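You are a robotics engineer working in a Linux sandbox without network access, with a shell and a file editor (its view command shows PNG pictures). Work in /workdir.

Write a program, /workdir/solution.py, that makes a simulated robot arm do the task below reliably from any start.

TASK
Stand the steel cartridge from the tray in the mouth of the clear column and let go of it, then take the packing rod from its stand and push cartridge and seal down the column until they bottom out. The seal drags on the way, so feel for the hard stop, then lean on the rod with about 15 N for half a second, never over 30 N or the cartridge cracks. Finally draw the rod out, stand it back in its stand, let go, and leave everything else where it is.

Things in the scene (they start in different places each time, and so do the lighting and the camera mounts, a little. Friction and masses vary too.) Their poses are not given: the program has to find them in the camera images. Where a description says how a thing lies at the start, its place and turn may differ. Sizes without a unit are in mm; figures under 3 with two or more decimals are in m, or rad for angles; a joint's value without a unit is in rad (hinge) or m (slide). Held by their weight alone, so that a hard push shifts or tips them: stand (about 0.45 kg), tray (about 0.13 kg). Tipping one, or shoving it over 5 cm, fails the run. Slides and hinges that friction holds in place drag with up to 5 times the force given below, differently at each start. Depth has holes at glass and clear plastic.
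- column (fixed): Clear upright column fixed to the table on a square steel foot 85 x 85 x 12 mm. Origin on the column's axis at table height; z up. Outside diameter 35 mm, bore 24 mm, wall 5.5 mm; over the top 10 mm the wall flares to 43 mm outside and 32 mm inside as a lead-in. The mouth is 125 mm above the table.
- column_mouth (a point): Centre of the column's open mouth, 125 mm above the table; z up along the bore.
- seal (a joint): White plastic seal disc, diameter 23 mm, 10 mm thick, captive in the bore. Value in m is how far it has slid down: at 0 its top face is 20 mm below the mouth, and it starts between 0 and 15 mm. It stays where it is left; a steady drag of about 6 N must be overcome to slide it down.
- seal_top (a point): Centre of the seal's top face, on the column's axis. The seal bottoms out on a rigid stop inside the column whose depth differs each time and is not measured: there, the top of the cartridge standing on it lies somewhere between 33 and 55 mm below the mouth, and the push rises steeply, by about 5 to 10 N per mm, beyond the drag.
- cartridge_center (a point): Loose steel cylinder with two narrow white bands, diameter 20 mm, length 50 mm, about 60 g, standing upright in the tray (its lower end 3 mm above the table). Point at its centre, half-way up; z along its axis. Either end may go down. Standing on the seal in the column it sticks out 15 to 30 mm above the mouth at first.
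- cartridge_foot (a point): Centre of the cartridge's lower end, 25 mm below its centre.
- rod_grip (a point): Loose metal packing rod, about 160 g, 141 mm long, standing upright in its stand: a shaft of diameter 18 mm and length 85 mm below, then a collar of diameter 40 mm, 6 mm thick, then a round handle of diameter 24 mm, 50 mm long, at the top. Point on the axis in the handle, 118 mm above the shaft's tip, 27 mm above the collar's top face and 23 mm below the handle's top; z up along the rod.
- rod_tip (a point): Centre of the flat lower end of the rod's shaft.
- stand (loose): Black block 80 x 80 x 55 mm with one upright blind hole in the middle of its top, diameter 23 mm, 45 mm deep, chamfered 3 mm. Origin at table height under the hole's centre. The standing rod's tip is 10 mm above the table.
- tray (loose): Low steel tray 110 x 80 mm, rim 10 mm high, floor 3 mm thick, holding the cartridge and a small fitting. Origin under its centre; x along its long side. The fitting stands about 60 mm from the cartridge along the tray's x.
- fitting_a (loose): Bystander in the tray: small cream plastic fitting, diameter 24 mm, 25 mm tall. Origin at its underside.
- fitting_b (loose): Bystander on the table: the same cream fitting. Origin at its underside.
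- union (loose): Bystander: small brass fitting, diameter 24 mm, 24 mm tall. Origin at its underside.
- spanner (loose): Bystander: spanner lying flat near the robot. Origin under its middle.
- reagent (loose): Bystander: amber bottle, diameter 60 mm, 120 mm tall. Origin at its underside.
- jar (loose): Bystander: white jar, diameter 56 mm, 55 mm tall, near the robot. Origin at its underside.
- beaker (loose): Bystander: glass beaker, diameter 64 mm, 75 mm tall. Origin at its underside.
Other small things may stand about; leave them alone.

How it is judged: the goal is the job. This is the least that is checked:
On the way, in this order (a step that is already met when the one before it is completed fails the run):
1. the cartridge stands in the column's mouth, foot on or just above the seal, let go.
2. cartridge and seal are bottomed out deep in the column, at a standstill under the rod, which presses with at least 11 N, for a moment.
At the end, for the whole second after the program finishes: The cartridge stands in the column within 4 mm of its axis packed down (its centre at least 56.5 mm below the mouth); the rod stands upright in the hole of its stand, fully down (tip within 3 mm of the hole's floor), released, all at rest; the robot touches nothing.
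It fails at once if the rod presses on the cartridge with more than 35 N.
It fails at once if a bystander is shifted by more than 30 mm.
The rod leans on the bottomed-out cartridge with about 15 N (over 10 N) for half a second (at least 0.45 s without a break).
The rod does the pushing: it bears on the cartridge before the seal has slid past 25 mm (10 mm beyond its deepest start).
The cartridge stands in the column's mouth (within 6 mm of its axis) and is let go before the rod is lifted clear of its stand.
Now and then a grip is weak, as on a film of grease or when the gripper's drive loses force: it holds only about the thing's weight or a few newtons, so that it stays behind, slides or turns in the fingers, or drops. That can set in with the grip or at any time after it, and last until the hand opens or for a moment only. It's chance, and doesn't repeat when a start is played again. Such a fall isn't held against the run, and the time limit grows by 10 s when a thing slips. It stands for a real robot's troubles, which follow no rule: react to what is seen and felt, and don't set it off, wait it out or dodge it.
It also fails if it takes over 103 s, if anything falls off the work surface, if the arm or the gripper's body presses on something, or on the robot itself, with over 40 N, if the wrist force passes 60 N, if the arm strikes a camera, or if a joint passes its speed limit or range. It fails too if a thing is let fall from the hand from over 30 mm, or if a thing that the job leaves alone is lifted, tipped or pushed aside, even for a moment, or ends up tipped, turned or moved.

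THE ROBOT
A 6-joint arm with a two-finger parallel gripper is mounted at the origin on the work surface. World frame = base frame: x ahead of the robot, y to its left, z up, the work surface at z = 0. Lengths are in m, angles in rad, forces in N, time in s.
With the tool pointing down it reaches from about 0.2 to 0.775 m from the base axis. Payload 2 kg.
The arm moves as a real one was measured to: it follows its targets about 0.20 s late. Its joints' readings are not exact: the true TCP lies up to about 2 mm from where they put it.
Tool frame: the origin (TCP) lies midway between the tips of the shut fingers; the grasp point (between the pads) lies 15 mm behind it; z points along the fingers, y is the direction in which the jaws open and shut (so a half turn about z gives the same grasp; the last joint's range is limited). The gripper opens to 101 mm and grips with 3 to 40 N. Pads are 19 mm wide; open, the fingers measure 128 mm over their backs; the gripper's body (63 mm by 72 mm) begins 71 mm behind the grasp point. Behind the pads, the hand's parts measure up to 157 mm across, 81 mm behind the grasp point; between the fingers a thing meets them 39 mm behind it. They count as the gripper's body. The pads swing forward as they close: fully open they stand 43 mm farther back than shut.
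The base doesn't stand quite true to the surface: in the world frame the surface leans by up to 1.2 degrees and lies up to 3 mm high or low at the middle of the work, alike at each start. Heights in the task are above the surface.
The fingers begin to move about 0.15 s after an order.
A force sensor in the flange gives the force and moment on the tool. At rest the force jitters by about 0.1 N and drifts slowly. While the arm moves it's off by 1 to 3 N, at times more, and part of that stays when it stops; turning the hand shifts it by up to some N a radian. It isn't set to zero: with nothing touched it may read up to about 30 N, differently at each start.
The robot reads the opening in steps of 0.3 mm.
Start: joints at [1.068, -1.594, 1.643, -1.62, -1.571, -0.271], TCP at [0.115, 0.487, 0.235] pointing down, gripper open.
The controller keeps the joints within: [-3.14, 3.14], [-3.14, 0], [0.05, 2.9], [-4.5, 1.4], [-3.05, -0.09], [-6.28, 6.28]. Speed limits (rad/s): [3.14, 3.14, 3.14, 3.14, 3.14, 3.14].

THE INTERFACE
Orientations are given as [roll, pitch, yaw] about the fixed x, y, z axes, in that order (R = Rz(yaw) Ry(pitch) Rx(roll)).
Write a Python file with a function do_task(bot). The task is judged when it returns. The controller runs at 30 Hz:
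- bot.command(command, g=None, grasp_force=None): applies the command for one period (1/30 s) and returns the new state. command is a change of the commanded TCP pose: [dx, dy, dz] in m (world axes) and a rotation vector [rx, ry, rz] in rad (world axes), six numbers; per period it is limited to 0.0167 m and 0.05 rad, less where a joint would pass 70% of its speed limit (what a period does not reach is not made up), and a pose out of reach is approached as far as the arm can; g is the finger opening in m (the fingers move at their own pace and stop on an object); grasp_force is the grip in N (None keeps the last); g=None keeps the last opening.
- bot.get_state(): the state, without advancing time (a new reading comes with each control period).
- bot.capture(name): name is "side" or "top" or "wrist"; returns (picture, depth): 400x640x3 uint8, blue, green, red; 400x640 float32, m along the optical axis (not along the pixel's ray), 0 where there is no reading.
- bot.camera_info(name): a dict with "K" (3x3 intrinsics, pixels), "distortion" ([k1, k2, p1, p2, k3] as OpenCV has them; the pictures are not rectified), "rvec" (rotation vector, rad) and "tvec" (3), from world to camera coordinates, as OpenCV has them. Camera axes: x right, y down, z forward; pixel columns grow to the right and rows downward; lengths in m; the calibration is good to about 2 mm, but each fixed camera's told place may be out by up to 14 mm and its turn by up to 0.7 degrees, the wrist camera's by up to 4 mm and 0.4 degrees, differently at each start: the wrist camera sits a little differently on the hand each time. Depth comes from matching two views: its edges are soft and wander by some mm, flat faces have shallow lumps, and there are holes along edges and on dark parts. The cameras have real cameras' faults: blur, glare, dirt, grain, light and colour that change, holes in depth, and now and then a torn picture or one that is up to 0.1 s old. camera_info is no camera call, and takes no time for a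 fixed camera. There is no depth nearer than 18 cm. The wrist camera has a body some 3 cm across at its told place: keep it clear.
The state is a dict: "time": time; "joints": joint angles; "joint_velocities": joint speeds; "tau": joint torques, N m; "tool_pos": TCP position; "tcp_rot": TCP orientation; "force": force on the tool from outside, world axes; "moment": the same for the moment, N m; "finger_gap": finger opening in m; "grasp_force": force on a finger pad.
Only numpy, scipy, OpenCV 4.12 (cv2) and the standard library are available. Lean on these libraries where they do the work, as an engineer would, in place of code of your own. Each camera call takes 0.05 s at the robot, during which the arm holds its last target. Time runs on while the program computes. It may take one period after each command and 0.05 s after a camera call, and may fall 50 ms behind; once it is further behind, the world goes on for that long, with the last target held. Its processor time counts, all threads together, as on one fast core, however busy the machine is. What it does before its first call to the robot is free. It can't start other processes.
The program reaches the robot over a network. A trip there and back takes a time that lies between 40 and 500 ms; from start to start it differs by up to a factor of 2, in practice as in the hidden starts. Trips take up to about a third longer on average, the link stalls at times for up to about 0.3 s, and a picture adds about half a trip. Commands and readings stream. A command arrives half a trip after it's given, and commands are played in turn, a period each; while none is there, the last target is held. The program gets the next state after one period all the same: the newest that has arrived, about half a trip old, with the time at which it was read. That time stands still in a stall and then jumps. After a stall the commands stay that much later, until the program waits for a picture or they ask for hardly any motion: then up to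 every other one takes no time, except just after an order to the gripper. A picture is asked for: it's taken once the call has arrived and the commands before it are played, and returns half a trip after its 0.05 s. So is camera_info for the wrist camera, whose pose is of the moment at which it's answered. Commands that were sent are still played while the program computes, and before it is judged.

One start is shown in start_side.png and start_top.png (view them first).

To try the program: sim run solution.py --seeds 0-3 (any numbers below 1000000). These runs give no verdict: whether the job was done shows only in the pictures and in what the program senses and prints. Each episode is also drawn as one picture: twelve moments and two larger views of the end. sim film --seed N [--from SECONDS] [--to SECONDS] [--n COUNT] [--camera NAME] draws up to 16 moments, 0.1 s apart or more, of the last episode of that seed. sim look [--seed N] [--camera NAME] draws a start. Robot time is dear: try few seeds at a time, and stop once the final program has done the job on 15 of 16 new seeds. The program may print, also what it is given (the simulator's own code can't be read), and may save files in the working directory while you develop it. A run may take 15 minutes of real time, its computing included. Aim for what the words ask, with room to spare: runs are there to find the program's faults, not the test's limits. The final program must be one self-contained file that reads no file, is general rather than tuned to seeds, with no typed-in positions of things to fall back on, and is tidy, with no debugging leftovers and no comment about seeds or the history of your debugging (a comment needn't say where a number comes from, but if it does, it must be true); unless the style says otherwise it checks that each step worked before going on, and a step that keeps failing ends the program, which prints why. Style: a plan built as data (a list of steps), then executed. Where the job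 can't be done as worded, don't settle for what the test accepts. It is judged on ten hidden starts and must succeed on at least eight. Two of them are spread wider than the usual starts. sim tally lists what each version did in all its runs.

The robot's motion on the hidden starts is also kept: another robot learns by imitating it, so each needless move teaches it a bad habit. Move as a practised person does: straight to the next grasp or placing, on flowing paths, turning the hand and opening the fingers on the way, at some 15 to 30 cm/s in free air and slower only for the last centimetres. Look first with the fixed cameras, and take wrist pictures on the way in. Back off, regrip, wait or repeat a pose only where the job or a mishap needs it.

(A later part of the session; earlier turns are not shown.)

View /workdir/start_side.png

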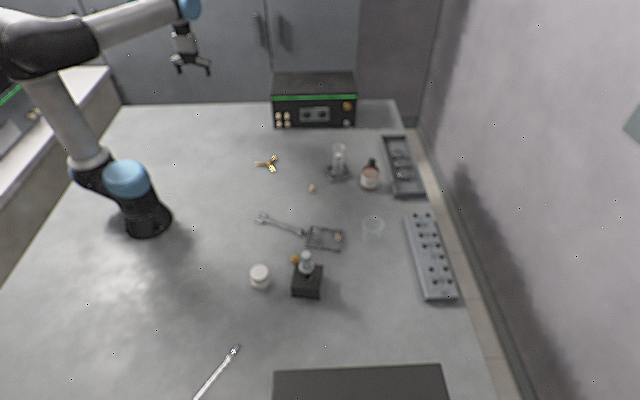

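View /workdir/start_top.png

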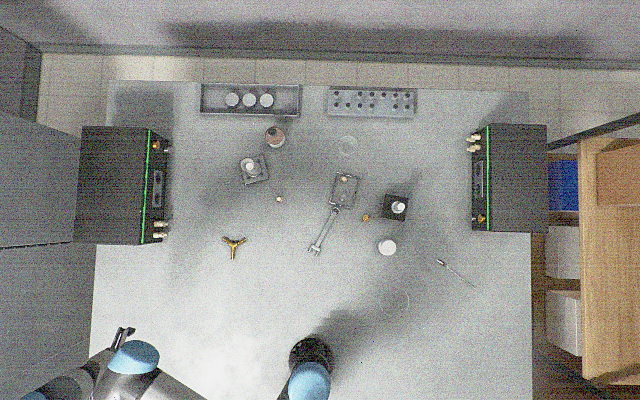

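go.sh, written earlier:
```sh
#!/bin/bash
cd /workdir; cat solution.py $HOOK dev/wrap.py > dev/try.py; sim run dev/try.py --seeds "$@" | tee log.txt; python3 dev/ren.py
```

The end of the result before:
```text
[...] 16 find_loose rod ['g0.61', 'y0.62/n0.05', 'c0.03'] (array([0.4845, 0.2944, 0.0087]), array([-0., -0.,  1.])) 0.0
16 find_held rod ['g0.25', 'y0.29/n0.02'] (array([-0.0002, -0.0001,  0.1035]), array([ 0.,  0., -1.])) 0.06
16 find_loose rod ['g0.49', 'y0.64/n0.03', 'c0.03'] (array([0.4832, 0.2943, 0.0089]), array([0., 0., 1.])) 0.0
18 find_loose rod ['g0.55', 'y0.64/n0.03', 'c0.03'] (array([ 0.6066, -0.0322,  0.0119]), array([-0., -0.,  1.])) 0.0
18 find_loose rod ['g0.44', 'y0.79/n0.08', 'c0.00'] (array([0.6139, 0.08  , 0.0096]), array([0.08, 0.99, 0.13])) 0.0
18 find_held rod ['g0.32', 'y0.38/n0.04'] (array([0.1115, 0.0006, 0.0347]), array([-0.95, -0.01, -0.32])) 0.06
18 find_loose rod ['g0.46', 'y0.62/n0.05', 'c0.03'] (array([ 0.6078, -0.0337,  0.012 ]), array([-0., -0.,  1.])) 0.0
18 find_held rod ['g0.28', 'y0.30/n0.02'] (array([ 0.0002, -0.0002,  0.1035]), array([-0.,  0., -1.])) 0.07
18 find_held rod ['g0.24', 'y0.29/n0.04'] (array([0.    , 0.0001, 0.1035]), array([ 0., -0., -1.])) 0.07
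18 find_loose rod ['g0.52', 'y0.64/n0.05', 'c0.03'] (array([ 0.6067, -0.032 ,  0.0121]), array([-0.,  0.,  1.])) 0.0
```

```bash
cd /workdir; cat > /tmp/e.py <<'E'
import sys;sys.path.insert(0,'/workdir/dev');from ed import edit
edit([
('''MAX_LEAD = 0.0027             # of the target over the hand while it feels for the stop; limits the force
''',''),
('''            if speed <= CREEP and self.pose.p[2] - z > MAX_LEAD or pace(z) < TOUCH and self.backlog > 2:
''','''            if pace(z) < TOUCH and self.backlog > 2:
'''),
('0.015, 0.0033','0.015, 0.003'),
('guesses, 0.55) if','guesses, 0.45) if'),
('''        if thing in self.resting:
            axis = self.resting[thing]
            yield axis.at(thing.length if axis.upright else thing.length / 2), axis.upright
            self.note(thing, None)
        hand = self.arm.pose.p
        for retreat in (False, True):
            if retreat:
                self.travel(self.home)
                self.arm.settle()
            places = []
            for name, first in self.first_views.items():
                now = View(self.bot.capture(name)[1], first.lens, first.pose)
                shift = self.obstacles.shift if name == "top" else 0
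                places += [place + shift for place in spot_changes(first, now)]
            places = [place for place in places if place[2] < 0.11 or flat_distance(place, self.column_mouth()) > 0.04]
            for place in sorted(places, key=lambda place: flat_distance(place, hand))[:3]:
                yield place, False
''','''        def at(axis):
            return axis.at(thing.length if axis.upright else thing.length / 2), axis.upright

        hand, left = self.arm.pose.p, self.resting.get(thing)
        if left:
            yield at(left)
        yield from ((place, False) for place in self.news(hand))
        if not left:
            yield at(self.taken_from)
        self.travel(self.home)  # out of the cameras' way
        self.arm.settle()
        yield from ((place, False) for place in self.news(hand))
'''),
('''    def likely_places(''','''    def news(self, near):
        """Places where the fixed cameras see something that was not there at first, the nearest first."""
        places = []
        for name, first in self.first_views.items():
            now = View(self.bot.capture(name)[1], first.lens, first.pose)
            shift = self.obstacles.shift if name == "top" else 0
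            places += [place + shift for place in spot_changes(first, now)]
        places = [place for place in places if place[2] < 0.11 or flat_distance(place, self.column_mouth()) > 0.035]
        return sorted(places, key=lambda place: flat_distance(place, near))[:3]

    def likely_places('''),
('''            view = self.look()
            for axis in find_loose(view, thing, top):
                if self.could_rest(thing, axis):
                    self.register(thing, axis)
                    return view
''','''            for _ in range(2):  # one picture may be a bad one
                view = self.look()
                for axis in find_loose(view, thing, top):
                    if self.could_rest(thing, axis):
                        self.register(thing, axis)
                        return view
'''),
])
E
python3 /tmp/e.py
cat > dev/h2.py <<'E'

_S=dict(on=False,off=False)
def _hook(b,g,f):
    if not b.log: return g,f
    s=b.log[-1][2]
    if f==40 and g==0 and not _S['off']:
        if not _S['on'] and s['force'][2]-b.log[0][2]['force'][2]>3 and .18<s['tool_pos'][2]<_Z and s['grasp_force']>20: _S['on']=True; print('GREASE',s['time'])
        if _S['on']: return g,3
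    if _S['on'] and g: _S['off']=True
    return g,f
_rd=Arm.read
def _read(self,st):
    _rd(self,st)
    if _FAKE and _S['on'] and not _S['off'] and self.pad_force>.5: self.pad_force=35
Arm.read=_read
E
(cat dev/h2.py; echo "_Z,_FAKE=.196,True") > dev/h.py; HOOK=dev/h.py dev/go.sh 18;(cat dev/h2.py; echo "_Z,_FAKE=.26,False") > dev/h.py; HOOK=dev/h.py dev/go.sh 19
cat > dev/h.py <<'E'

object.__setattr__(ROD,'grip',.125); object.__setattr__(CARTRIDGE,'grip',.044)
_g=Job.grasp
def _gg(self,thing,view):
    _g(self,thing,view); self.hold=Axis(self.hold.at(.022 if thing is ROD else .007),self.hold.up)
Job.grasp=_gg
E
HOOK=dev/h.py dev/go.sh 20; python3 dev/pl.py 18:14 19:12 20
```

View /workdir/pics/p.png

```text
seed 18: ran (45.57 s, 0.51 s of it while the program computed)
  peaks (forces smoothed over 0.04 s; joint_speed as a share of its limit): {'wrist_N': 18.64, 'joint_speed': 0.22}
  printed:
       seen 5.8 cartridge [ 0.6182 -0.1723  0.0052] [-0.01  0.01  1.  ]
       GRASP [0. 1.] [-0.  0. -1.] [ 0.91 -0.42 -0.  ] [ 0.6177 -0.1717  0.0422]
       hold 11.0 [ 0.3 -0.2  0.4] [-0. -0. -1.] [-0. -0. -1.]
       seen 15.4 rod [ 0.6067 -0.0327  0.0119] [-0.  0.  1.]
       GRASP [2.5 3.5] [-0. -0. -1.] [ 0.97 -0.23  0.  ] [ 0.6064 -0.0325  0.1149]
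       hold 20.1 [-0.   0.   0.5] [ 0.  0. -1.] [ 0. -0. -1.]
    GREASE 22.8333
    DRAG 12.8 peak 21.311223150630966 depth 69.1
       hold 40.6 [ 0.7  0.1 13.9] [ 0. -0. -1.] [ 0. -0. -1.]
       seen 44.1 rod [ 0.6073 -0.0312  0.0121] [-0.01 -0.    1.  ]
     44.1 s  done
    /workdir/data/r_526521355.pkl
seed 18 drawn, picture: /workdir/pics/film_42_18.png
1 run
seed 19: ran (43.93 s, 0.26 s of it while the program computed)
  peaks (forces smoothed over 0.04 s; joint_speed as a share of its limit): {'wrist_N': 17.99, 'joint_speed': 0.16}
  printed:
       seen 4.0 cartridge [0.5829 0.3793 0.0024] [-0.01 -0.01  1.  ]
       GRASP [0. 1.] [ 0.  0. -1.] [0.94 0.35 0.  ] [0.5824 0.379  0.0394]
       hold 9.4 [-0.1  0.2  0.2] [ 0.  0. -1.] [-0.   -0.01 -1.  ]
       seen 13.3 rod [ 0.6082 -0.0581  0.0108] [-0.  0.  1.]
       GRASP [0.8 1.9] [-0. -0. -1.] [ 0.91 -0.42  0.  ] [ 0.6077 -0.0575  0.1138]
       hold 17.4 [0.4 0.3 0.4] [ 0.  0. -1.] [-0. -0. -1.]
    GREASE 18.3833
    DRAG 9.7 peak 19.17081745552906 depth 59.8
     32.8 s  stand the rod in its stand: the grip on the rod gave way
     34.4 s  stand the rod in its stand: the grip on the rod gave way
     36.0 s  stand the rod in its stand: the grip on the rod gave way
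       hold 38.6 [ -1.6  -0.3 -13.9] [-0. -0. -1.] [ 0.  0. -1.]
       seen 42.5 rod [ 0.6084 -0.058   0.0109] [-0.  0.  1.]
     42.5 s  done
    /workdir/data/r_593950660.pkl
seed 19 drawn, picture: /workdir/pics/film_43_19.png
1 run
seed 20: ran (30.1 s, 0.36 s of it while the program computed)
  peaks (forces smoothed over 0.04 s; joint_speed as a share of its limit): {'wrist_N': 18.39, 'joint_speed': 0.22}
  printed:
       seen 5.5 cartridge [ 0.6512 -0.1724  0.0009] [-0.   -0.02  1.  ]
       GRASP [0. 1.] [ 0. -0. -1.] [ 0.91 -0.42  0.  ] [ 0.651  -0.1732  0.0449]
       hold 9.8 [-0.2 -0.4  7.4] [ 0.  0. -1.] [ 0.01  0.01 -1.  ]
       seen 13.3 rod [ 0.5199 -0.0041  0.0089] [ 0.   -0.01  1.  ]
       GRASP [0. 1.] [-0.  0. -1.] [ 0.97 -0.23 -0.  ] [ 0.5199 -0.0048  0.1339]
       hold 17.0 [-0.3 -1.  22.3] [-0.  0. -1.] [ 0.01  0.01 -1.  ]
    DRAG 12.4 peak 20.825200520855383 depth 36.4
       hold 25.2 [ 0.1 -0.4  0. ] [ 0.01  0.01 -1.  ] [ 0.    0.01 -1.  ]
       seen 28.7 rod [ 0.5188 -0.0027  0.0091] [ 0.01 -0.03  1.  ]
     28.7 s  done
    /workdir/data/r_824741653.pkl
seed 20 drawn, picture: /workdir/pics/film_44_20.png
1 run
```

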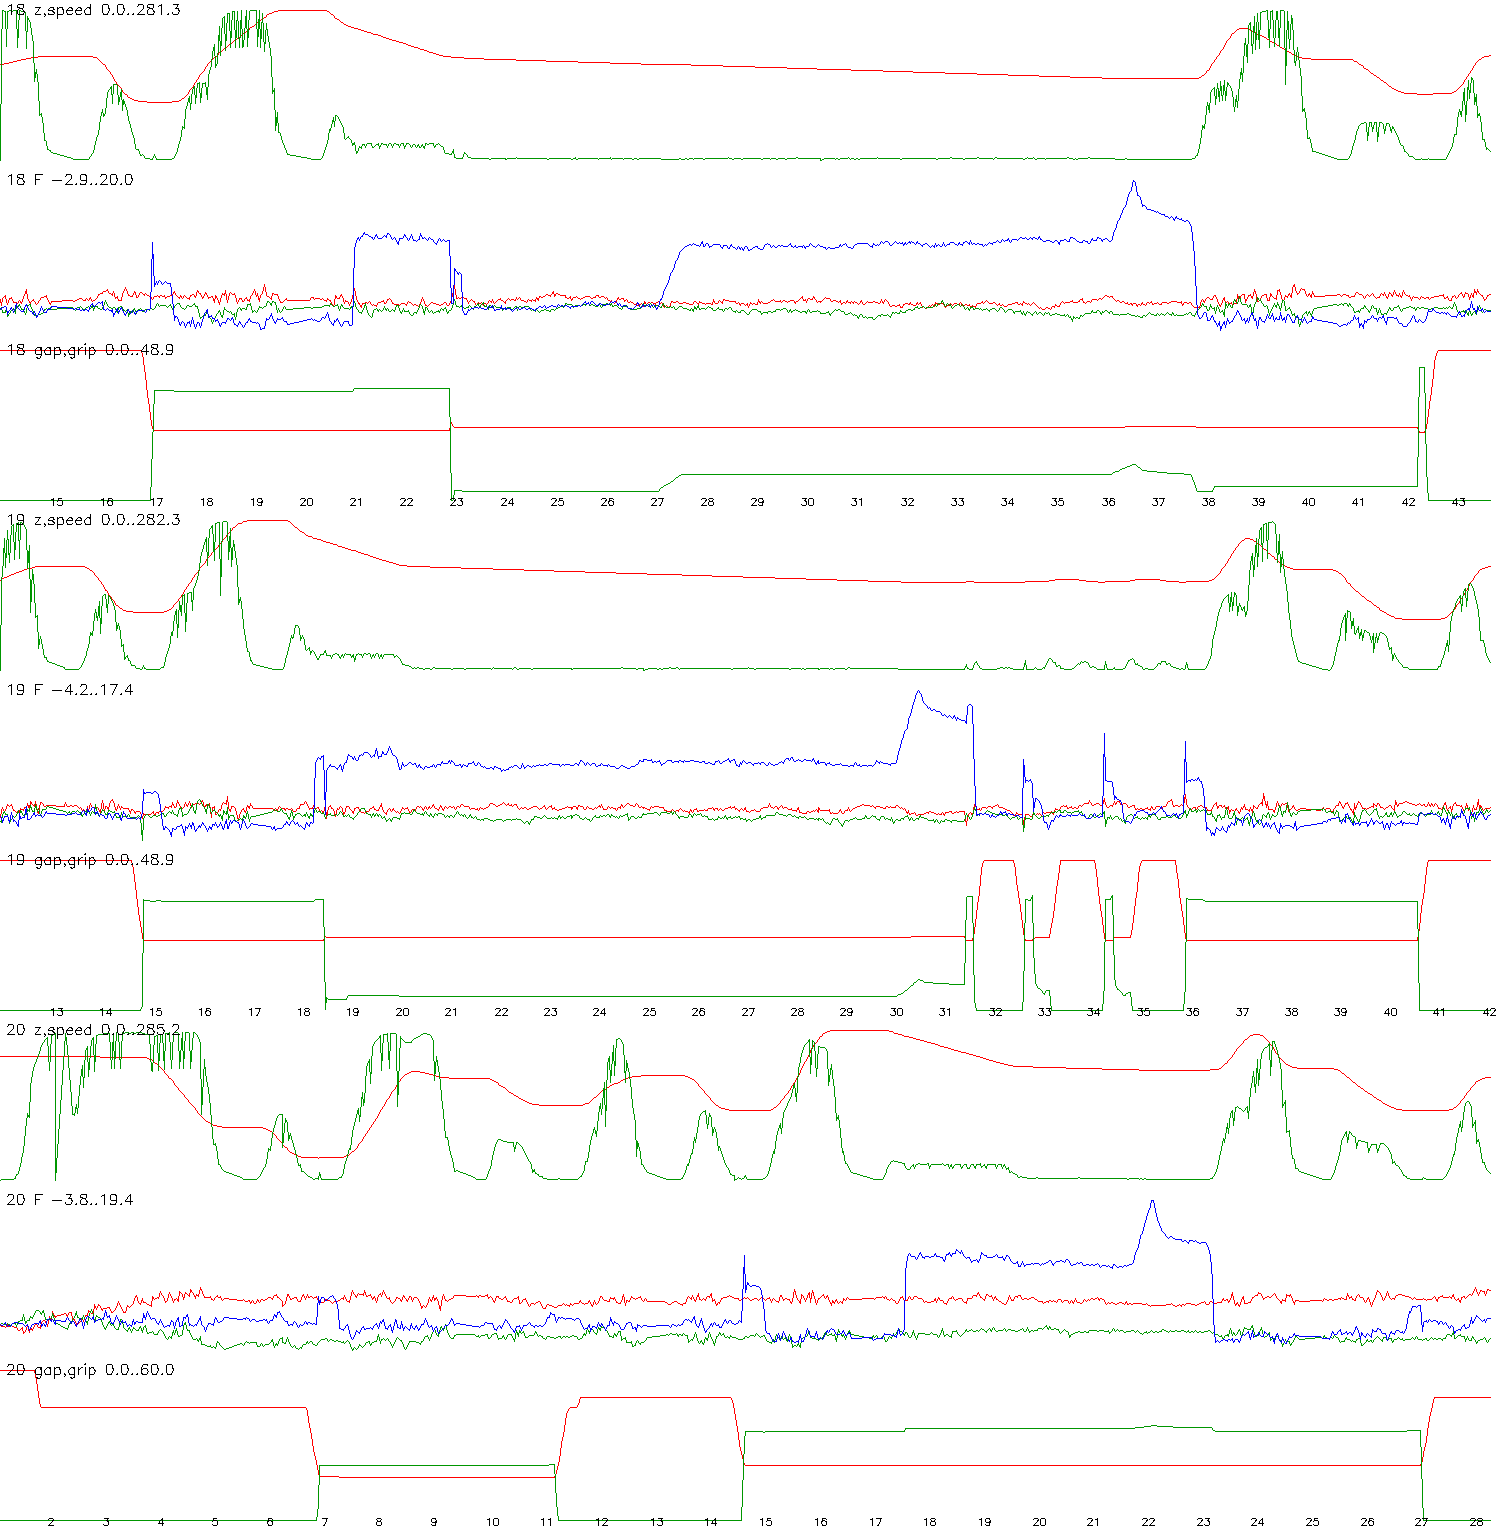

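```bash
cd /workdir; cat > /tmp/e.py <<'E'
import sys,re;sys.path.insert(0,'/workdir/dev');from ed import edit
edit([
('''        self.mouth = self.column_mouth()
        view = self.carry_over(self.mouth, max(self.cartridge_top() - self.mouth[2], 0) + CLEARANCE)
        self.mouth = find_column(view, self.mouth)
''','''        mouth = self.column_mouth()
        view = self.carry_over(mouth, max(self.cartridge_top() - mouth[2], 0) + CLEARANCE)
        if self.mouth is None:
            self.mouth = find_column(view, mouth)
        if self.drag is None and not level_in_column(view, self.mouth, 0.002, 0.032, radius=0.013):
            raise Mishap("the cartridge does not stand in the column")
'''),
('def level_in_column(view, mouth, low, high):','def level_in_column(view, mouth, low, high, radius=0.008):'),
('"""Height of the face seen on the column\'s axis between two heights above the mouth, or None."""','"""Height of what is seen near the column\'s axis between two heights above the mouth, or None."""'),
('flat_distance(points, mouth) < 0.008, 2]','flat_distance(points, mouth) < radius, 2]'),
('''        view = self.find(thing)
        self.update_hole(view)
''','''        if self.arm.holding:
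            self.stow(thing)
        view = self.find(thing)
        self.update_hole(view)
'''),
('''            self.grasp(thing, view)
            self.stow(thing)
''','''            self.grasp(thing, view)
'''),
('''        heights = grid.heights(points[thing.distance(points, axis) > 0.005], view.floor_at(axis.foot))
''','''        fringe = 0.011 if axis.upright else 0.005  # soft depth edges of the thing itself
        heights = grid.heights(points[thing.distance(points, axis) > fringe], view.floor_at(axis.foot))
'''),
('TRIES = 5','TRIES = 6'),
])
s=open('/workdir/solution.py').read()
s=re.sub(r'^ *print\("(   GRASP|DRAG).*\n','',s,flags=re.M)
open('/workdir/solution.py','w').write(s)
E
python3 /tmp/e.py; grep -n print solution.py; awk 'length>120{print FILENAME": "FNR": "length}' solution.py; wc -l solution.py
cat > dev/mg.py <<'E'
import sys;sys.path.insert(0,'.')
import solution as S
from solution import *
import pickle,glob
np.set_printoptions(suppress=True,precision=2,linewidth=170)
mp=ndimage.maximum_position;rec=[]
def m2(s):
    j=mp(s);t=s.copy();cv2.circle(t,(int(j[1]),int(j[0])),10,0,-1);rec.append((round(float(s.max()),2),round(float(t.max()),2)));return j
ndimage.maximum_position=m2
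for k in range(21):
    try:o=pickle.load(open('data/r%d.pkl'%k,'rb'))
    except Exception: continue
    i=o['info']['top'];L=Lens(i);v=View(o['pics'][0][2],L,told_pose(i));v=View(v.depth,L,surface_frame(fit_surface(v.points(4))).inv().of(v.pose));rec.clear();spot_things(v)
    L=Lens(o['info']['wrist']);out=[];m=None
    for n,a,kw,r,t in o['calls']:
        if n=='find_column' and m is None: m=r
        if n=='find_held' and a[1]=='rod' and m is not None and flat_distance(a[2][0],m)<.02:
            v=View(a[0][1],L,Pose(*a[0][2]));P=v.points(2);h=P[:,2]-m[2];d=flat_distance(P,m)
            out.append((int(((d<.008)&(h>.005)&(h<.036)).sum()),int(((d<.013)&(h>.002)&(h<.032)).sum())))
    print(k,rec,out)
E
python3 dev/mg.py
```

```text
1226:                print(f"{job.arm.time:5.1f} s  {step.title}: {mishap}")
1228:            print(f"Stopped: could not {step.title} in {TRIES} tries.")
1230:    print(f"{job.arm.time:5.1f} s  done")
solution.py: 983: 121
solution.py: 1060: 121
solution.py: 1082: 121
1230 solution.py
0 [(0.82, 0.41), (0.88, 0.02), (0.82, 0.02)] []
1 [(0.89, 0.4), (0.85, 0.08), (0.69, 0.01)] [(93, 218)]
2 [(0.86, 0.4), (0.79, 0.03), (0.73, 0.02)] [(107, 276)]
3 [(0.9, 0.41), (0.73, 0.42), (0.75, 0.01)] [(100, 240)]
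4 [(0.81, 0.41), (0.81, 0.06), (0.81, 0.01)] [(92, 225)]
5 [(0.85, 0.37), (0.84, 0.06), (0.72, 0.01)] [(102, 210)]
6 [(0.88, 0.44), (0.74, 0.03), (0.73, 0.02)] [(107, 271)]
7 [(0.87, 0.37), (0.8, 0.06), (0.75, 0.02)] [(108, 252)]
8 [(0.82, 0.42), (0.85, 0.06), (0.76, 0.02)] []
9 [(0.87, 0.42), (0.85, 0.07), (0.73, 0.01)] [(130, 276)]
10 [(0.9, 0.38), (0.79, 0.05), (0.75, 0.01)] [(124, 207)]
11 [(0.84, 0.44), (0.82, 0.09), (0.83, 0.01)] [(126, 300)]
12 [(0.94, 0.35), (0.82, 0.06), (0.77, 0.01)] []
14 [(0.82, 0.37), (0.82, 0.11), (0.75, 0.01)] [(129, 291)]
15 [(0.89, 0.41), (0.84, 0.1), (0.76, 0.01)] [(121, 257)]
16 [(0.92, 0.38), (0.84, 0.04), (0.68, 0.02)] [(131, 274)]
18 [(0.85, 0.39), (0.85, 0.11), (0.79, 0.02)] [(132, 276)]
19 [(0.9, 0.41), (0.82, 0.04), (0.66, 0.02)] [(128, 282)]
20 [(0.92, 0.38), (0.84, 0.04), (0.7, 0.02)] [(57, 189)]
```

```bash
cd /workdir; cat > /tmp/a.py <<'E'
import sys;sys.path.insert(0,'.')
from solution import *
import pickle
mp=ndimage.maximum_position
def m2(s):
    j=mp(s);t=s.copy();cv2.circle(t,(int(j[1]),int(j[0])),10,0,-1);print(TABLE.place(j),TABLE.place(mp(t)),t.max());return j
ndimage.maximum_position=m2
o=pickle.load(open('data/r3.pkl','rb'))
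i=o['info']['top'];L=Lens(i);v=View(o['pics'][0][2],L,told_pose(i));v=View(v.depth,L,surface_frame(fit_surface(v.points(4))).inv().of(v.pose));spot_things(v)
c=cv2.applyColorMap(np.clip(v.cloud[...,2]/.06*255,0,255).astype(np.uint8),cv2.COLORMAP_TURBO);c[v.depth==0]=0
cv2.imwrite('pics/v.png',cv2.resize(np.hstack([o['pics'][0][1][60:280,200:450],c[60:280,200:450]]),None,fx=3,fy=3,interpolation=0))
E
python3 /tmp/a.py; sed -n '700,1230p' solution.py
```

View /workdir/pics/v.png

```text
[0.626 0.13  0.   ] [ 0.394 -0.222  0.   ] 0.41249493
[ 0.462 -0.142  0.   ] [-0.066  0.798  0.   ] 0.42216933
[ 0.674 -0.146  0.   ] [ 0.658 -0.57   0.   ] 0.014849033
        """
        start, speed, given = self.target, 0.0, np.zeros(3)
        turn = Slerp([0, 1], Rotation.concatenate([start.r, goal.r]))
        z = start.p[2]
        while z > goal.p[2]:
            speed = min(speed + 0.8 * DT, slowing((0, pace(z)), (z - goal.p[2], 0.003)))
            if pace(z) < TOUCH and self.backlog > 2:
                self.step()  # feeling one's way needs fresh readings
                yield (self.force - zero)[2]
                continue
            z = max(z - speed * DT, goal.p[2])
            share = np.clip((start.p[2] - z) / max(start.p[2] - aligned, 0.008), 0, 1)
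            share = share ** 2 * (3 - 2 * share)
            sideways = at_height(self.force - zero, 0)
            size = np.linalg.norm(sideways)
            if size > 5:
                given += sideways / size * min((size - 5) * 0.0004, 0.004) * DT
            self.step(Pose(at_height(start.p + share * (goal.p - start.p) + given, z), turn(share)))
            yield (self.force - zero)[2]

    def back_off(self):
        """Take back what has been commanded beyond where the hand is held up."""
        rise = max(self.pose.p[2] - self.target.p[2], 0)
        for _ in range(3):
            self.step(self.target.moved(rise / 3 * UP))

    def close_on(self, thing):
        self.opening, self.grip = 0.0, thing.force
        self.wait(lambda: self.pad_force > 0.7 * thing.force or self.gap < thing.width / 2, 1.2)
        if abs(self.gap - thing.width) > 0.005:
            self.open_from(thing)
            raise Mishap(f"the fingers missed the {thing.name}")
        self.holding, self.lifted_from = thing, self.target

    def open_from(self, thing):
        self.holding = self.lifted_from = None
        self.opening = max(self.gap + 0.008, thing.opening)
        if not self.wait(lambda: self.gap > thing.width + 0.004 and self.pad_force < 1, 2.0):
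            raise Mishap("the fingers did not open")


# ---------------------------------------------------------------- the job

class Job:
    """What is known of the scene, and the actions that the plan is made of."""

    def __init__(self, bot):
        self.bot, self.arm = bot, Arm(bot)
        self.lenses, self.first_views = {}, {}
        self.mount = self.obstacles = self.home = None
        self.rough = {}     # places by name, from the top camera
        self.resting = {}   # axes of the things that are out of the hand, as far as they are known
        self.taken_from = None
        self.hold = None    # axis of the held thing in the tool frame
        self.mouth = None   # centre of the column's mouth
        self.hole = None    # centre of the floor of the stand's hole
        self.drag = None    # of the seal

    # -- keeping track

    def note(self, thing, axis):
        """Record where a thing rests; None if it is in the hand or lost."""
        self.resting.pop(thing, None)
        if axis:
            self.resting[thing] = axis
        self.obstacles.update(self.resting)

    def column_mouth(self):
        return self.rough["column"] + self.obstacles.shift + MOUTH_HEIGHT * UP if self.mouth is None else self.mouth

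    def note_cartridge(self, top):
        self.note(CARTRIDGE, Axis(at_height(self.column_mouth(), top - CARTRIDGE.length), UP))

    @property
    def slantwise(self):
        return self.hold.up[2] > -0.97

    def cartridge_top(self):
        return self.resting[CARTRIDGE].at(CARTRIDGE.length)[2]

    def in_column(self, axis):
        mouth = self.column_mouth()
        return axis.upright and flat_distance(axis.foot, mouth) < 0.015 and 0.012 < mouth[2] - axis.foot[2] < 0.048

    def could_rest(self, thing, axis):
        """Whether something is there to carry it: this tells it from a bottle's cap or the seal."""
        top, mouth = axis.at(thing.length), self.column_mouth()
        if not axis.upright:
            return axis.at(thing.length / 2)[2] < 0.1
        return axis.foot[2] < 0.025 or (flat_distance(axis.foot, mouth) < 0.015 and top[2] > mouth[2])

    def in_stand(self, axis):
        return axis.upright and flat_distance(axis.foot, self.hole) < 0.008 and axis.foot[2] < self.hole[2] + 0.003

    def note_slip(self, thing):
        """A thing that slipped over the place it came from, or over a bore, is looked for there first."""
        foot, mouth = self.arm.pose.apply(self.hold.foot), self.column_mouth()
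        if thing is CARTRIDGE:
            bores = [mouth - SEAL_DEPTHS[0] * UP]
        else:
            bores = [self.hole, at_height(mouth, self.cartridge_top())]
        places = [self.taken_from] + [Axis(bore, UP) for bore in bores]
        self.note(thing, next((axis for axis in places if flat_distance(axis.foot, foot) < 0.025), None))

    # -- looking

    def look(self):
        self.arm.settle()
        depth = self.bot.capture("wrist")[1]
        self.arm.backlog = 0.0
        self.arm.read(self.bot.get_state())
        return View(depth, self.lenses["wrist"], self.arm.pose.of(self.mount))

    def check_hold(self, view):
        thing = self.arm.holding
        hold = find_held(view, thing, self.arm.pose, self.hold)
        if hold is None:
            raise Mishap(f"the {thing.name} does not show between the fingers")
        self.hold = hold

    def update_hole(self, view):
        hole = find_hole(view, self.hole)
        if hole is not None:
            self.hole = hole

    def news(self, near):
        """Places where the fixed cameras see something that was not there at first, the nearest first."""
        places = []
        for name, first in self.first_views.items():
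            now = View(self.bot.capture(name)[1], first.lens, first.pose)
            shift = self.obstacles.shift if name == "top" else 0
            places += [place + shift for place in spot_changes(first, now)]
        places = [place for place in places if place[2] < 0.11 or flat_distance(place, self.column_mouth()) > 0.035]
        return sorted(places, key=lambda place: flat_distance(place, near))[:3]

    def likely_places(self, thing):
        """Yield (top, known to stand): where the thing was left, then where the fixed cameras see news."""
        def at(axis):
            return axis.at(thing.length if axis.upright else thing.length / 2), axis.upright

        hand, left = self.arm.pose.p, self.resting.get(thing)
        if left:
            yield at(left)
        yield from ((place, False) for place in self.news(hand))
        if not left:
            yield at(self.taken_from)
        self.travel(self.home)  # out of the cameras' way
        self.arm.settle()
        yield from ((place, False) for place in self.news(hand))

    def find(self, thing):
        """Go to where the wrist camera sees the thing, on the way to grasping it. Returns the view."""
        self.arm.opening = thing.opening
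        for top, stands in self.likely_places(thing):
            grasp = at_height(top, top[2] - thing.length + thing.grip if stands else max(top[2] + 0.08, 0.18))
            rise = top[2] + 0.05 - grasp[2] if stands else 0.0
            down = self.arm.target.pointing(-UP).r
            hover = self.choose([(Pose(grasp, turn), 0) for turn in all_round(down)], thing.opening, rise)
            self.travel(hover.moved(rise * UP))
            for _ in range(2):  # one picture may be a bad one
                view = self.look()
                for axis in find_loose(view, thing, top):
                    if self.could_rest(thing, axis):
                        self.register(thing, axis)
                        return view
        raise Mishap(f"the {thing.name} is nowhere to be seen")

    def register(self, thing, axis):
        """Take in a wrist camera's sighting; the first also shows how far the top camera is out."""
        if axis.up[2] > (0.998 if thing is ROD else 0.98):
            axis = Axis(axis.at(thing.length) - thing.length * UP, UP)
        if not self.obstacles.shift.any():
            self.obstacles.shift = at_height(axis.foot - self.rough[thing.name], 0)
            self.resting = {other: Axis(old.foot + self.obstacles.shift, UP) for other, old in self.resting.items()}
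        if thing is ROD and self.hole is None:
            self.hole = axis.foot
        self.note(thing, axis)

    # -- getting about

    def choose(self, options, gap, rise):
        """Of (pose, drawback) options, a reachable one that is clear and needs little turning."""
        arm, hand = self.arm, hand_points(gap)

        def cost(option):
            pose, drawback = option
            turn = pose.r * arm.target.r.inv()
            swing = np.arctan2(pose.p[1], pose.p[0]) - np.arctan2(arm.target.p[1], arm.target.p[0])
            winding = arm.last_joint + swing - turn.as_rotvec()[2]
            points = pose.apply(hand)
            beside = points[(flat_distance(points, pose.p) > 0.055) | (points[:, 2] > pose.p[2] + 0.065)]
            return drawback + 0.7 * turn.magnitude() + abs(winding) + self.obstacles.heights.cost(beside)

        costs = [cost(option) for option in options]
        for k in np.argsort(costs):
            pose = options[k][0]
            if costs[k] < COLLISION_COST and within_reach(pose) and within_reach(pose.moved(rise * UP)):
                return pose
        raise Mishap("the place is out of reach or leaves no room for the hand")

    def way_out(self):
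        """How far to rise straight before the hand and its load may move sideways."""
        hand = self.arm.target.p
        if not self.arm.holding:
            tops = [axis.at(thing.length) for thing, axis in self.resting.items()]
            levels = [top[2] + 0.025 for top in tops if flat_distance(top, hand) < 0.04]
            return max(levels + [0.06, hand[2]]) - hand[2]
        foot = self.arm.target.apply(self.hold.foot)
        rims = [self.column_mouth()] + ([] if self.hole is None else [self.hole + HOLE_DEPTH * UP])
        levels = [rim[2] + CLEARANCE for rim in rims if flat_distance(rim, foot) < 0.02]
        return max(levels + [0.045, foot[2]]) - foot[2]

    def travel(self, goal, *last_legs):
        """Go to a pose, and on through any last legs, in one motion."""
        arm, thing = self.arm, self.arm.holding
        load = hand_points(thing.width if thing else arm.opening)
        if thing:
            load = np.vstack([load, thing.surface([self.hold])[0][0, ::5]])
        start = arm.target.moved(self.way_out() * UP)
        way = self.obstacles.route(start, goal, load)
        arm.move((start, APPROACH), *((pose, TRAVEL) for pose in way), *last_legs)

    def standing(self, foot, turn):
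        """The hand's pose, nearest to a turn, that stands the held thing upright at a point."""
        turn = turn_onto(turn.apply(self.hold.up), UP) * turn
        return Pose(foot - turn.apply(self.hold.foot), turn)

    def placing(self, foot, rise):
        """The best of the hand's poses that stand the held thing at a point."""
        turns = all_round(self.standing(foot, self.arm.target.r).r)
        options = [(Pose(foot - turn.apply(self.hold.foot), turn), 0) for turn in turns]
        return self.choose(options, self.arm.holding.opening, rise)

    def carry_over(self, foot, rise):
        """Bring the held thing over the point where it is to stand, and look at both with the hand upright."""
        self.travel(self.placing(foot, rise).moved(rise * UP).pointing(-UP))
        view = self.look()
        self.check_hold(view)
        return view

    def line_up(self, foot):
        """The pose that stands the held thing at a point; if it is far off line, first move over it."""
        arm = self.arm
        goal = self.standing(foot, arm.target.r)
        rise = arm.target.p[2] - goal.p[2]
        if (goal.r * arm.target.r.inv()).magnitude() > 0.08 or flat_distance(goal.p, arm.target.p) > 0.012:
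            goal = self.placing(foot, rise)
            arm.move((goal.moved(rise * UP), APPROACH))
            arm.settle()
        return goal

    def insert(self, goal, rim):
        """Lower the held thing into a bore, feeling about if it lands on the rim. Returns its foot's height."""
        arm = self.arm
        entry = goal.p[2] + rim - goal.apply(self.hold.foot)[2] + 0.006
        zero, wary = arm.force, self.slantwise

        def pace(z):
            speed = INSERT if not wary else TOUCH / 2 if z > entry - 0.013 else TOUCH
            return slowing((0, APPROACH), (z - entry, speed), (z - goal.p[2] - 0.002, TOUCH))

        ahead = 0.006 * unit(np.cross(goal.r.apply([0, 1, 0]), UP))
        for offset in (0, ahead, -ahead, np.cross(ahead, UP), np.cross(UP, ahead)):
            if wary and arm.target.p[2] < entry:
                arm.move((Pose(at_height(arm.target.p, entry - 0.002), goal.r), INSERT),
                         (Pose(at_height(goal.p + offset, entry - 0.002), goal.r), INSERT))
                arm.settle()
            if not any(push > BLOCKED_FORCE for push in arm.lower(goal.moved(offset), entry, pace, zero)):
                break
            arm.back_off()
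            if arm.pose.p[2] < entry - 0.018:
                break
            wary = True
        arm.wait(lambda: arm.pose.p[2] < arm.target.p[2] + 0.001, 0.8)
        return arm.pose.apply(self.hold.foot)[2]

    # -- grasping

    def grasp(self, thing, view):
        """Close on a thing that has just been seen."""
        arm, axis = self.arm, self.resting[thing]
        if axis.upright:
            turns = all_round(arm.target.r)
            options = [(Pose(axis.at(thing.grip), turn).pointing(-axis.up), 4 * bool(k)) for k, turn in enumerate(turns)]
        else:
            options = list(lying_grasps(thing, axis))
        points = view.points_beyond_fingers()
        points = points[flat_distance(points, options[0][0].p) < 0.1]
        grid = Grid(options[0][0].p[:2] - 0.105, 0.0015, (140, 140))
        fringe = 0.011 if axis.upright else 0.005  # soft depth edges of the thing itself
        heights = grid.heights(points[thing.distance(points, axis) > fringe], view.floor_at(axis.foot))
        beside = Heights(grid, heights, ((0, 0, 18.0), (0.002, 0.002, 1.0), (0.006, 0, 0.3)))
        gaps = (thing.opening, thing.width + 0.012)
        sweeps = [closing_points(thing.width, gap) for gap in gaps]

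        def crowding(pose):
            return [beside.cost(pose.apply(sweep)) + rank for rank, sweep in enumerate(sweeps)]

        options = [(pose, drawback + min(crowding(pose))) for pose, drawback in options]
        grasp = self.choose(options, thing.opening, 0.05)
        arm.opening = gaps[np.argmin(crowding(grasp))]
        last_legs = (grasp.moved(0.01 * UP), APPROACH), (grasp, INSERT)
        if axis.upright:
            arm.move((Pose(axis.at(thing.length + 0.02), grasp.r), APPROACH), *last_legs)
        else:
            self.travel(grasp.moved(0.07 * UP), *last_legs)
            arm.settle()
        arm.close_on(thing)
        self.hold, self.taken_from = axis.carried_by(grasp.inv()), axis
        if self.hold.up[2] > 0:
            self.hold = thing.reversed(self.hold)
        self.note(thing, None)

    def regrip(self, thing, place):
        """Set a thing that is weakly held down again and take it afresh, at the pose it was lifted from."""
        arm = self.arm
        if arm.holding:
            arm.settle()
            if any(push > 4 for push in arm.lower(place, place.p[2] + 0.01, lambda z: PUSH, arm.force)):
                arm.back_off()
        self.note(thing, self.taken_from)
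        arm.open_from(thing)
        arm.move((place, INSERT))
        arm.close_on(thing)
        self.note(thing, None)

    # -- pushing

    def push_down(self, level, zero):
        """Push briskly as far as the stop cannot be, and gauge the drag.

        `level` is the hand's pose with the rod's tip at the mouth.
        """
        arm = self.arm
        touch = level.p[2] + self.cartridge_top() - self.mouth[2]
        goal = level.moved((0.0025 - STOP_DEPTHS[0]) * UP)
        pushes, early = [], 0.0

        def pace(z):
            return slowing((0, APPROACH), (z - touch - 0.004, PUSH), (z - goal.p[2] - early, CREEP))

        for push in arm.lower(goal, touch + 0.006, pace, zero):
            if push > FORCE_LIMIT:
                arm.back_off()
                raise Mishap("the rod is held up short of the stop")
            if not pushes and push > 4:
                early = max(arm.pose.p[2] - touch - 0.002, 0)  # the rod has slid out of the fingers by this much
            if pushes or push > 4:
                pushes.append(push)
            if arm.target.p[2] < goal.p[2] + early:
                break
        self.drag = np.median(pushes) if len(pushes) > 10 else self.drag
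        if self.drag is None:
            raise Mishap("the rod does not meet the cartridge")

    def feel_stop(self, zero):
        """Creep on until the push rises above the drag, then ease off to about the leaning force."""
        arm = self.arm
        rise = min(max(self.drag + 2, 8.5), FORCE_LIMIT)
        speed = np.clip((FORCE_LIMIT - 3 - rise) / (STOP_STIFFNESS * LAG), 0.001, CREEP)
        collar = self.mouth[2] - STOP_DEPTHS[1] + ROD.parts[1][1]  # the rod may slide until its collar meets the fingers
        goal = Pose(at_height(arm.target.p, collar - 0.005), arm.target.r)
        if not any(push > rise for push in arm.lower(goal, arm.target.p[2], lambda z: speed, zero)):
            raise Mishap("no hard stop was felt")
        excess = speed * LAG + (rise - LEAN_FORCE) / STOP_STIFFNESS
        arm.step(arm.target.moved(min(excess, 0.0012) * UP))

    def lean(self, zero):
        """Hold the leaning force at a standstill. Returns the highest push, or None if it does not hold."""
        arm = self.arm
        start, pushes, heights = arm.pose.p[2], [], []
        periods = round(LEAN_TIME / DT)
        for period in range(round(4 / DT)):
            push = (arm.force - zero)[2]
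            if not arm.stalled:
                pushes.append(push)
                heights.append(arm.pose.p[2])
            if len(pushes) > periods and max(abs(np.subtract(pushes[-periods:], LEAN_FORCE))) < 3:
                return max(pushes) if np.ptp(heights[-periods:]) < 0.0005 else None
            waiting = arm.backlog > 2 or period * DT < LAG
            if not waiting and (push < LEAN_FORCE / 3 or arm.pose.p[2] < start - 0.0015):
                return None
            arm.step(arm.target.moved(0 if waiting else np.clip((push - LEAN_FORCE) * 0.00015, -0.002, 0.002) * DT * UP))
        return None

    # -- the steps

    def survey(self, _):
        """Find the work surface and the things in the fixed cameras, and true the wrist camera."""
        arm = self.arm
        arm.set_frame(Pose(np.zeros(3), Rotation.identity()))
        views, planes = {}, {}
        for name in ("top", "side", "wrist"):
            depth, info = self.bot.capture(name)[1], self.bot.camera_info(name)
            self.lenses[name], pose = Lens(info), told_pose(info)
            if name == "wrist":
                self.mount = correct_mount(depth, self.lenses[name], arm.pose.inv().of(pose), arm.gap)
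                pose = arm.pose.of(self.mount)
            views[name] = View(depth, self.lenses[name], pose)
            planes[name] = fit_surface(views[name].points(4))
        slope = np.average([plane[:2] for plane in planes.values()], axis=0, weights=[1, 1, 2])
        height = planes["wrist"] @ at_height(arm.pose.p, 1) - slope @ arm.pose.p[:2]
        arm.set_frame(surface_frame(np.append(slope, height)))
        self.home = arm.pose
        for name in ("top", "side"):
            levelled = surface_frame(planes[name]).inv().of(views[name].pose)
            self.first_views[name] = View(views[name].depth, self.lenses[name], levelled)
        self.rough = spot_things(self.first_views["top"])
        self.obstacles = Obstacles(self.first_views["top"], self.rough)
        self.note(CARTRIDGE, Axis(self.rough["cartridge"] + TRAY_FLOOR * UP, UP))
        self.note(ROD, Axis(self.rough["rod"] + (STAND_HEIGHT - HOLE_DEPTH) * UP, UP))

    def pick(self, thing):
        self.grasp(thing, self.find(thing))

    def seat(self, thing):
        """Stand the cartridge on the seal and let go."""
        mouth = self.column_mouth()
        view = self.carry_over(mouth - SEAL_DEPTHS[0] * UP, SEAL_DEPTHS[0] + CLEARANCE)
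        self.mouth = find_column(view, mouth)
        seal = level_in_column(view, self.mouth, -SEAL_DEPTHS[1] - 0.01, 0.004 - SEAL_DEPTHS[0])
        seat = at_height(self.mouth, seal or self.mouth[2] - SEAL_DEPTHS[1])
        goal = self.line_up(seat)
        fingertips = goal.apply(np.array([[HALF_PAD, 0, 0], [-HALF_PAD, 0, 0]]))[:, 2].min()
        goal = goal.moved(max(self.mouth[2] + 0.001 - fingertips, 0) * UP)
        if self.insert(goal, self.mouth[2]) > self.mouth[2] - 0.014:
            raise Mishap("the cartridge did not go into the column")
        self.note(thing, Axis(seat, UP))
        self.arm.open_from(thing)

    def pack(self, thing):
        """Push the cartridge down to the hard stop and lean on it."""
        arm = self.arm
        if self.slantwise:  # after a fall: the stand rights it
            self.stow(thing)
            self.pick(thing)
        mouth = self.column_mouth()
        view = self.carry_over(mouth, max(self.cartridge_top() - mouth[2], 0) + CLEARANCE)
        if self.mouth is None:
            self.mouth = find_column(view, mouth)
        if self.drag is None and not level_in_column(view, self.mouth, 0.002, 0.032, radius=0.013):
            raise Mishap("the cartridge does not stand in the column")
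        self.note_cartridge(level_in_column(view, self.mouth, 0.005, 0.036) or self.cartridge_top())
        level, zero = self.line_up(self.mouth), arm.force
        self.push_down(level, zero)
        self.note_cartridge(self.mouth[2] - STOP_DEPTHS[0])
        for _ in range(TRIES):
            self.feel_stop(zero)
            peak = self.lean(zero)
            if peak and peak > self.drag + 4:
                self.taken_from, arm.lifted_from = self.hold.carried_by(arm.pose), arm.pose
                self.note_cartridge(self.taken_from.foot[2])
                return
            if peak:
                self.drag += 1.5  # it only dragged harder
        arm.back_off()
        raise Mishap("the cartridge does not hold still under the rod")

    def stow(self, thing):
        """Stand the rod in its stand and let go."""
        self.update_hole(self.carry_over(self.hole, HOLE_DEPTH + CLEARANCE))
        goal = self.line_up(self.hole + 0.0007 * UP)
        if self.insert(goal, self.hole[2] + HOLE_DEPTH) > self.hole[2] + 0.015:
            raise Mishap("the rod did not go into its stand")
        self.note(thing, Axis(self.hole, UP))
        self.arm.open_from(thing)

    def withdraw(self, thing):
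        """Take the hand away, and see that the rod stands in its stand."""
        if self.arm.holding:
            self.stow(thing)
        view = self.find(thing)
        self.update_hole(view)
        if not self.in_stand(self.resting[thing]):
            self.grasp(thing, view)
            raise Mishap("the rod was not fully down in its stand")

    # -- executing

    def perform(self, step):
        """Do a step, first taking up again any thing that it needs and that has left the hand."""
        thing, arm = step.thing, self.arm
        try:
            try:
                if step.in_hand and not arm.holding:
                    view = self.find(thing)
                    if step.done_if and step.done_if(self, self.resting[thing]):
                        return
                    self.grasp(thing, view)
                step.action(self, thing)
            except Weakened as weakness:
                message, place = weakness.args
                self.regrip(thing, place)
                raise Mishap(message) from None
        except Slipped:
            self.note_slip(thing)
            raise


class Step(NamedTuple):
    title: str
    action: Callable
    thing: Optional[Thing] = None
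    in_hand: bool = False               # the step starts with the thing in the hand
    done_if: Optional[Callable] = None  # the step is done if the thing has slipped to such a place


PLAN = [
    Step("look over the table", Job.survey),
    Step("pick up the cartridge", Job.pick, CARTRIDGE),
    Step("stand the cartridge in the column", Job.seat, CARTRIDGE, in_hand=True, done_if=Job.in_column),
    Step("pick up the rod", Job.pick, ROD),
    Step("pack the cartridge down", Job.pack, ROD, in_hand=True),
    Step("stand the rod in its stand", Job.stow, ROD, in_hand=True, done_if=Job.in_stand),
    Step("withdraw", Job.withdraw, ROD),
]


def do_task(bot):
    job = Job(bot)
    for step in PLAN:
        for _ in range(TRIES):
            try:
                job.perform(step)
                break
            except Mishap as mishap:
                print(f"{job.arm.time:5.1f} s  {step.title}: {mishap}")
        else:
            print(f"Stopped: could not {step.title} in {TRIES} tries.")
            return
    print(f"{job.arm.time:5.1f} s  done")
```

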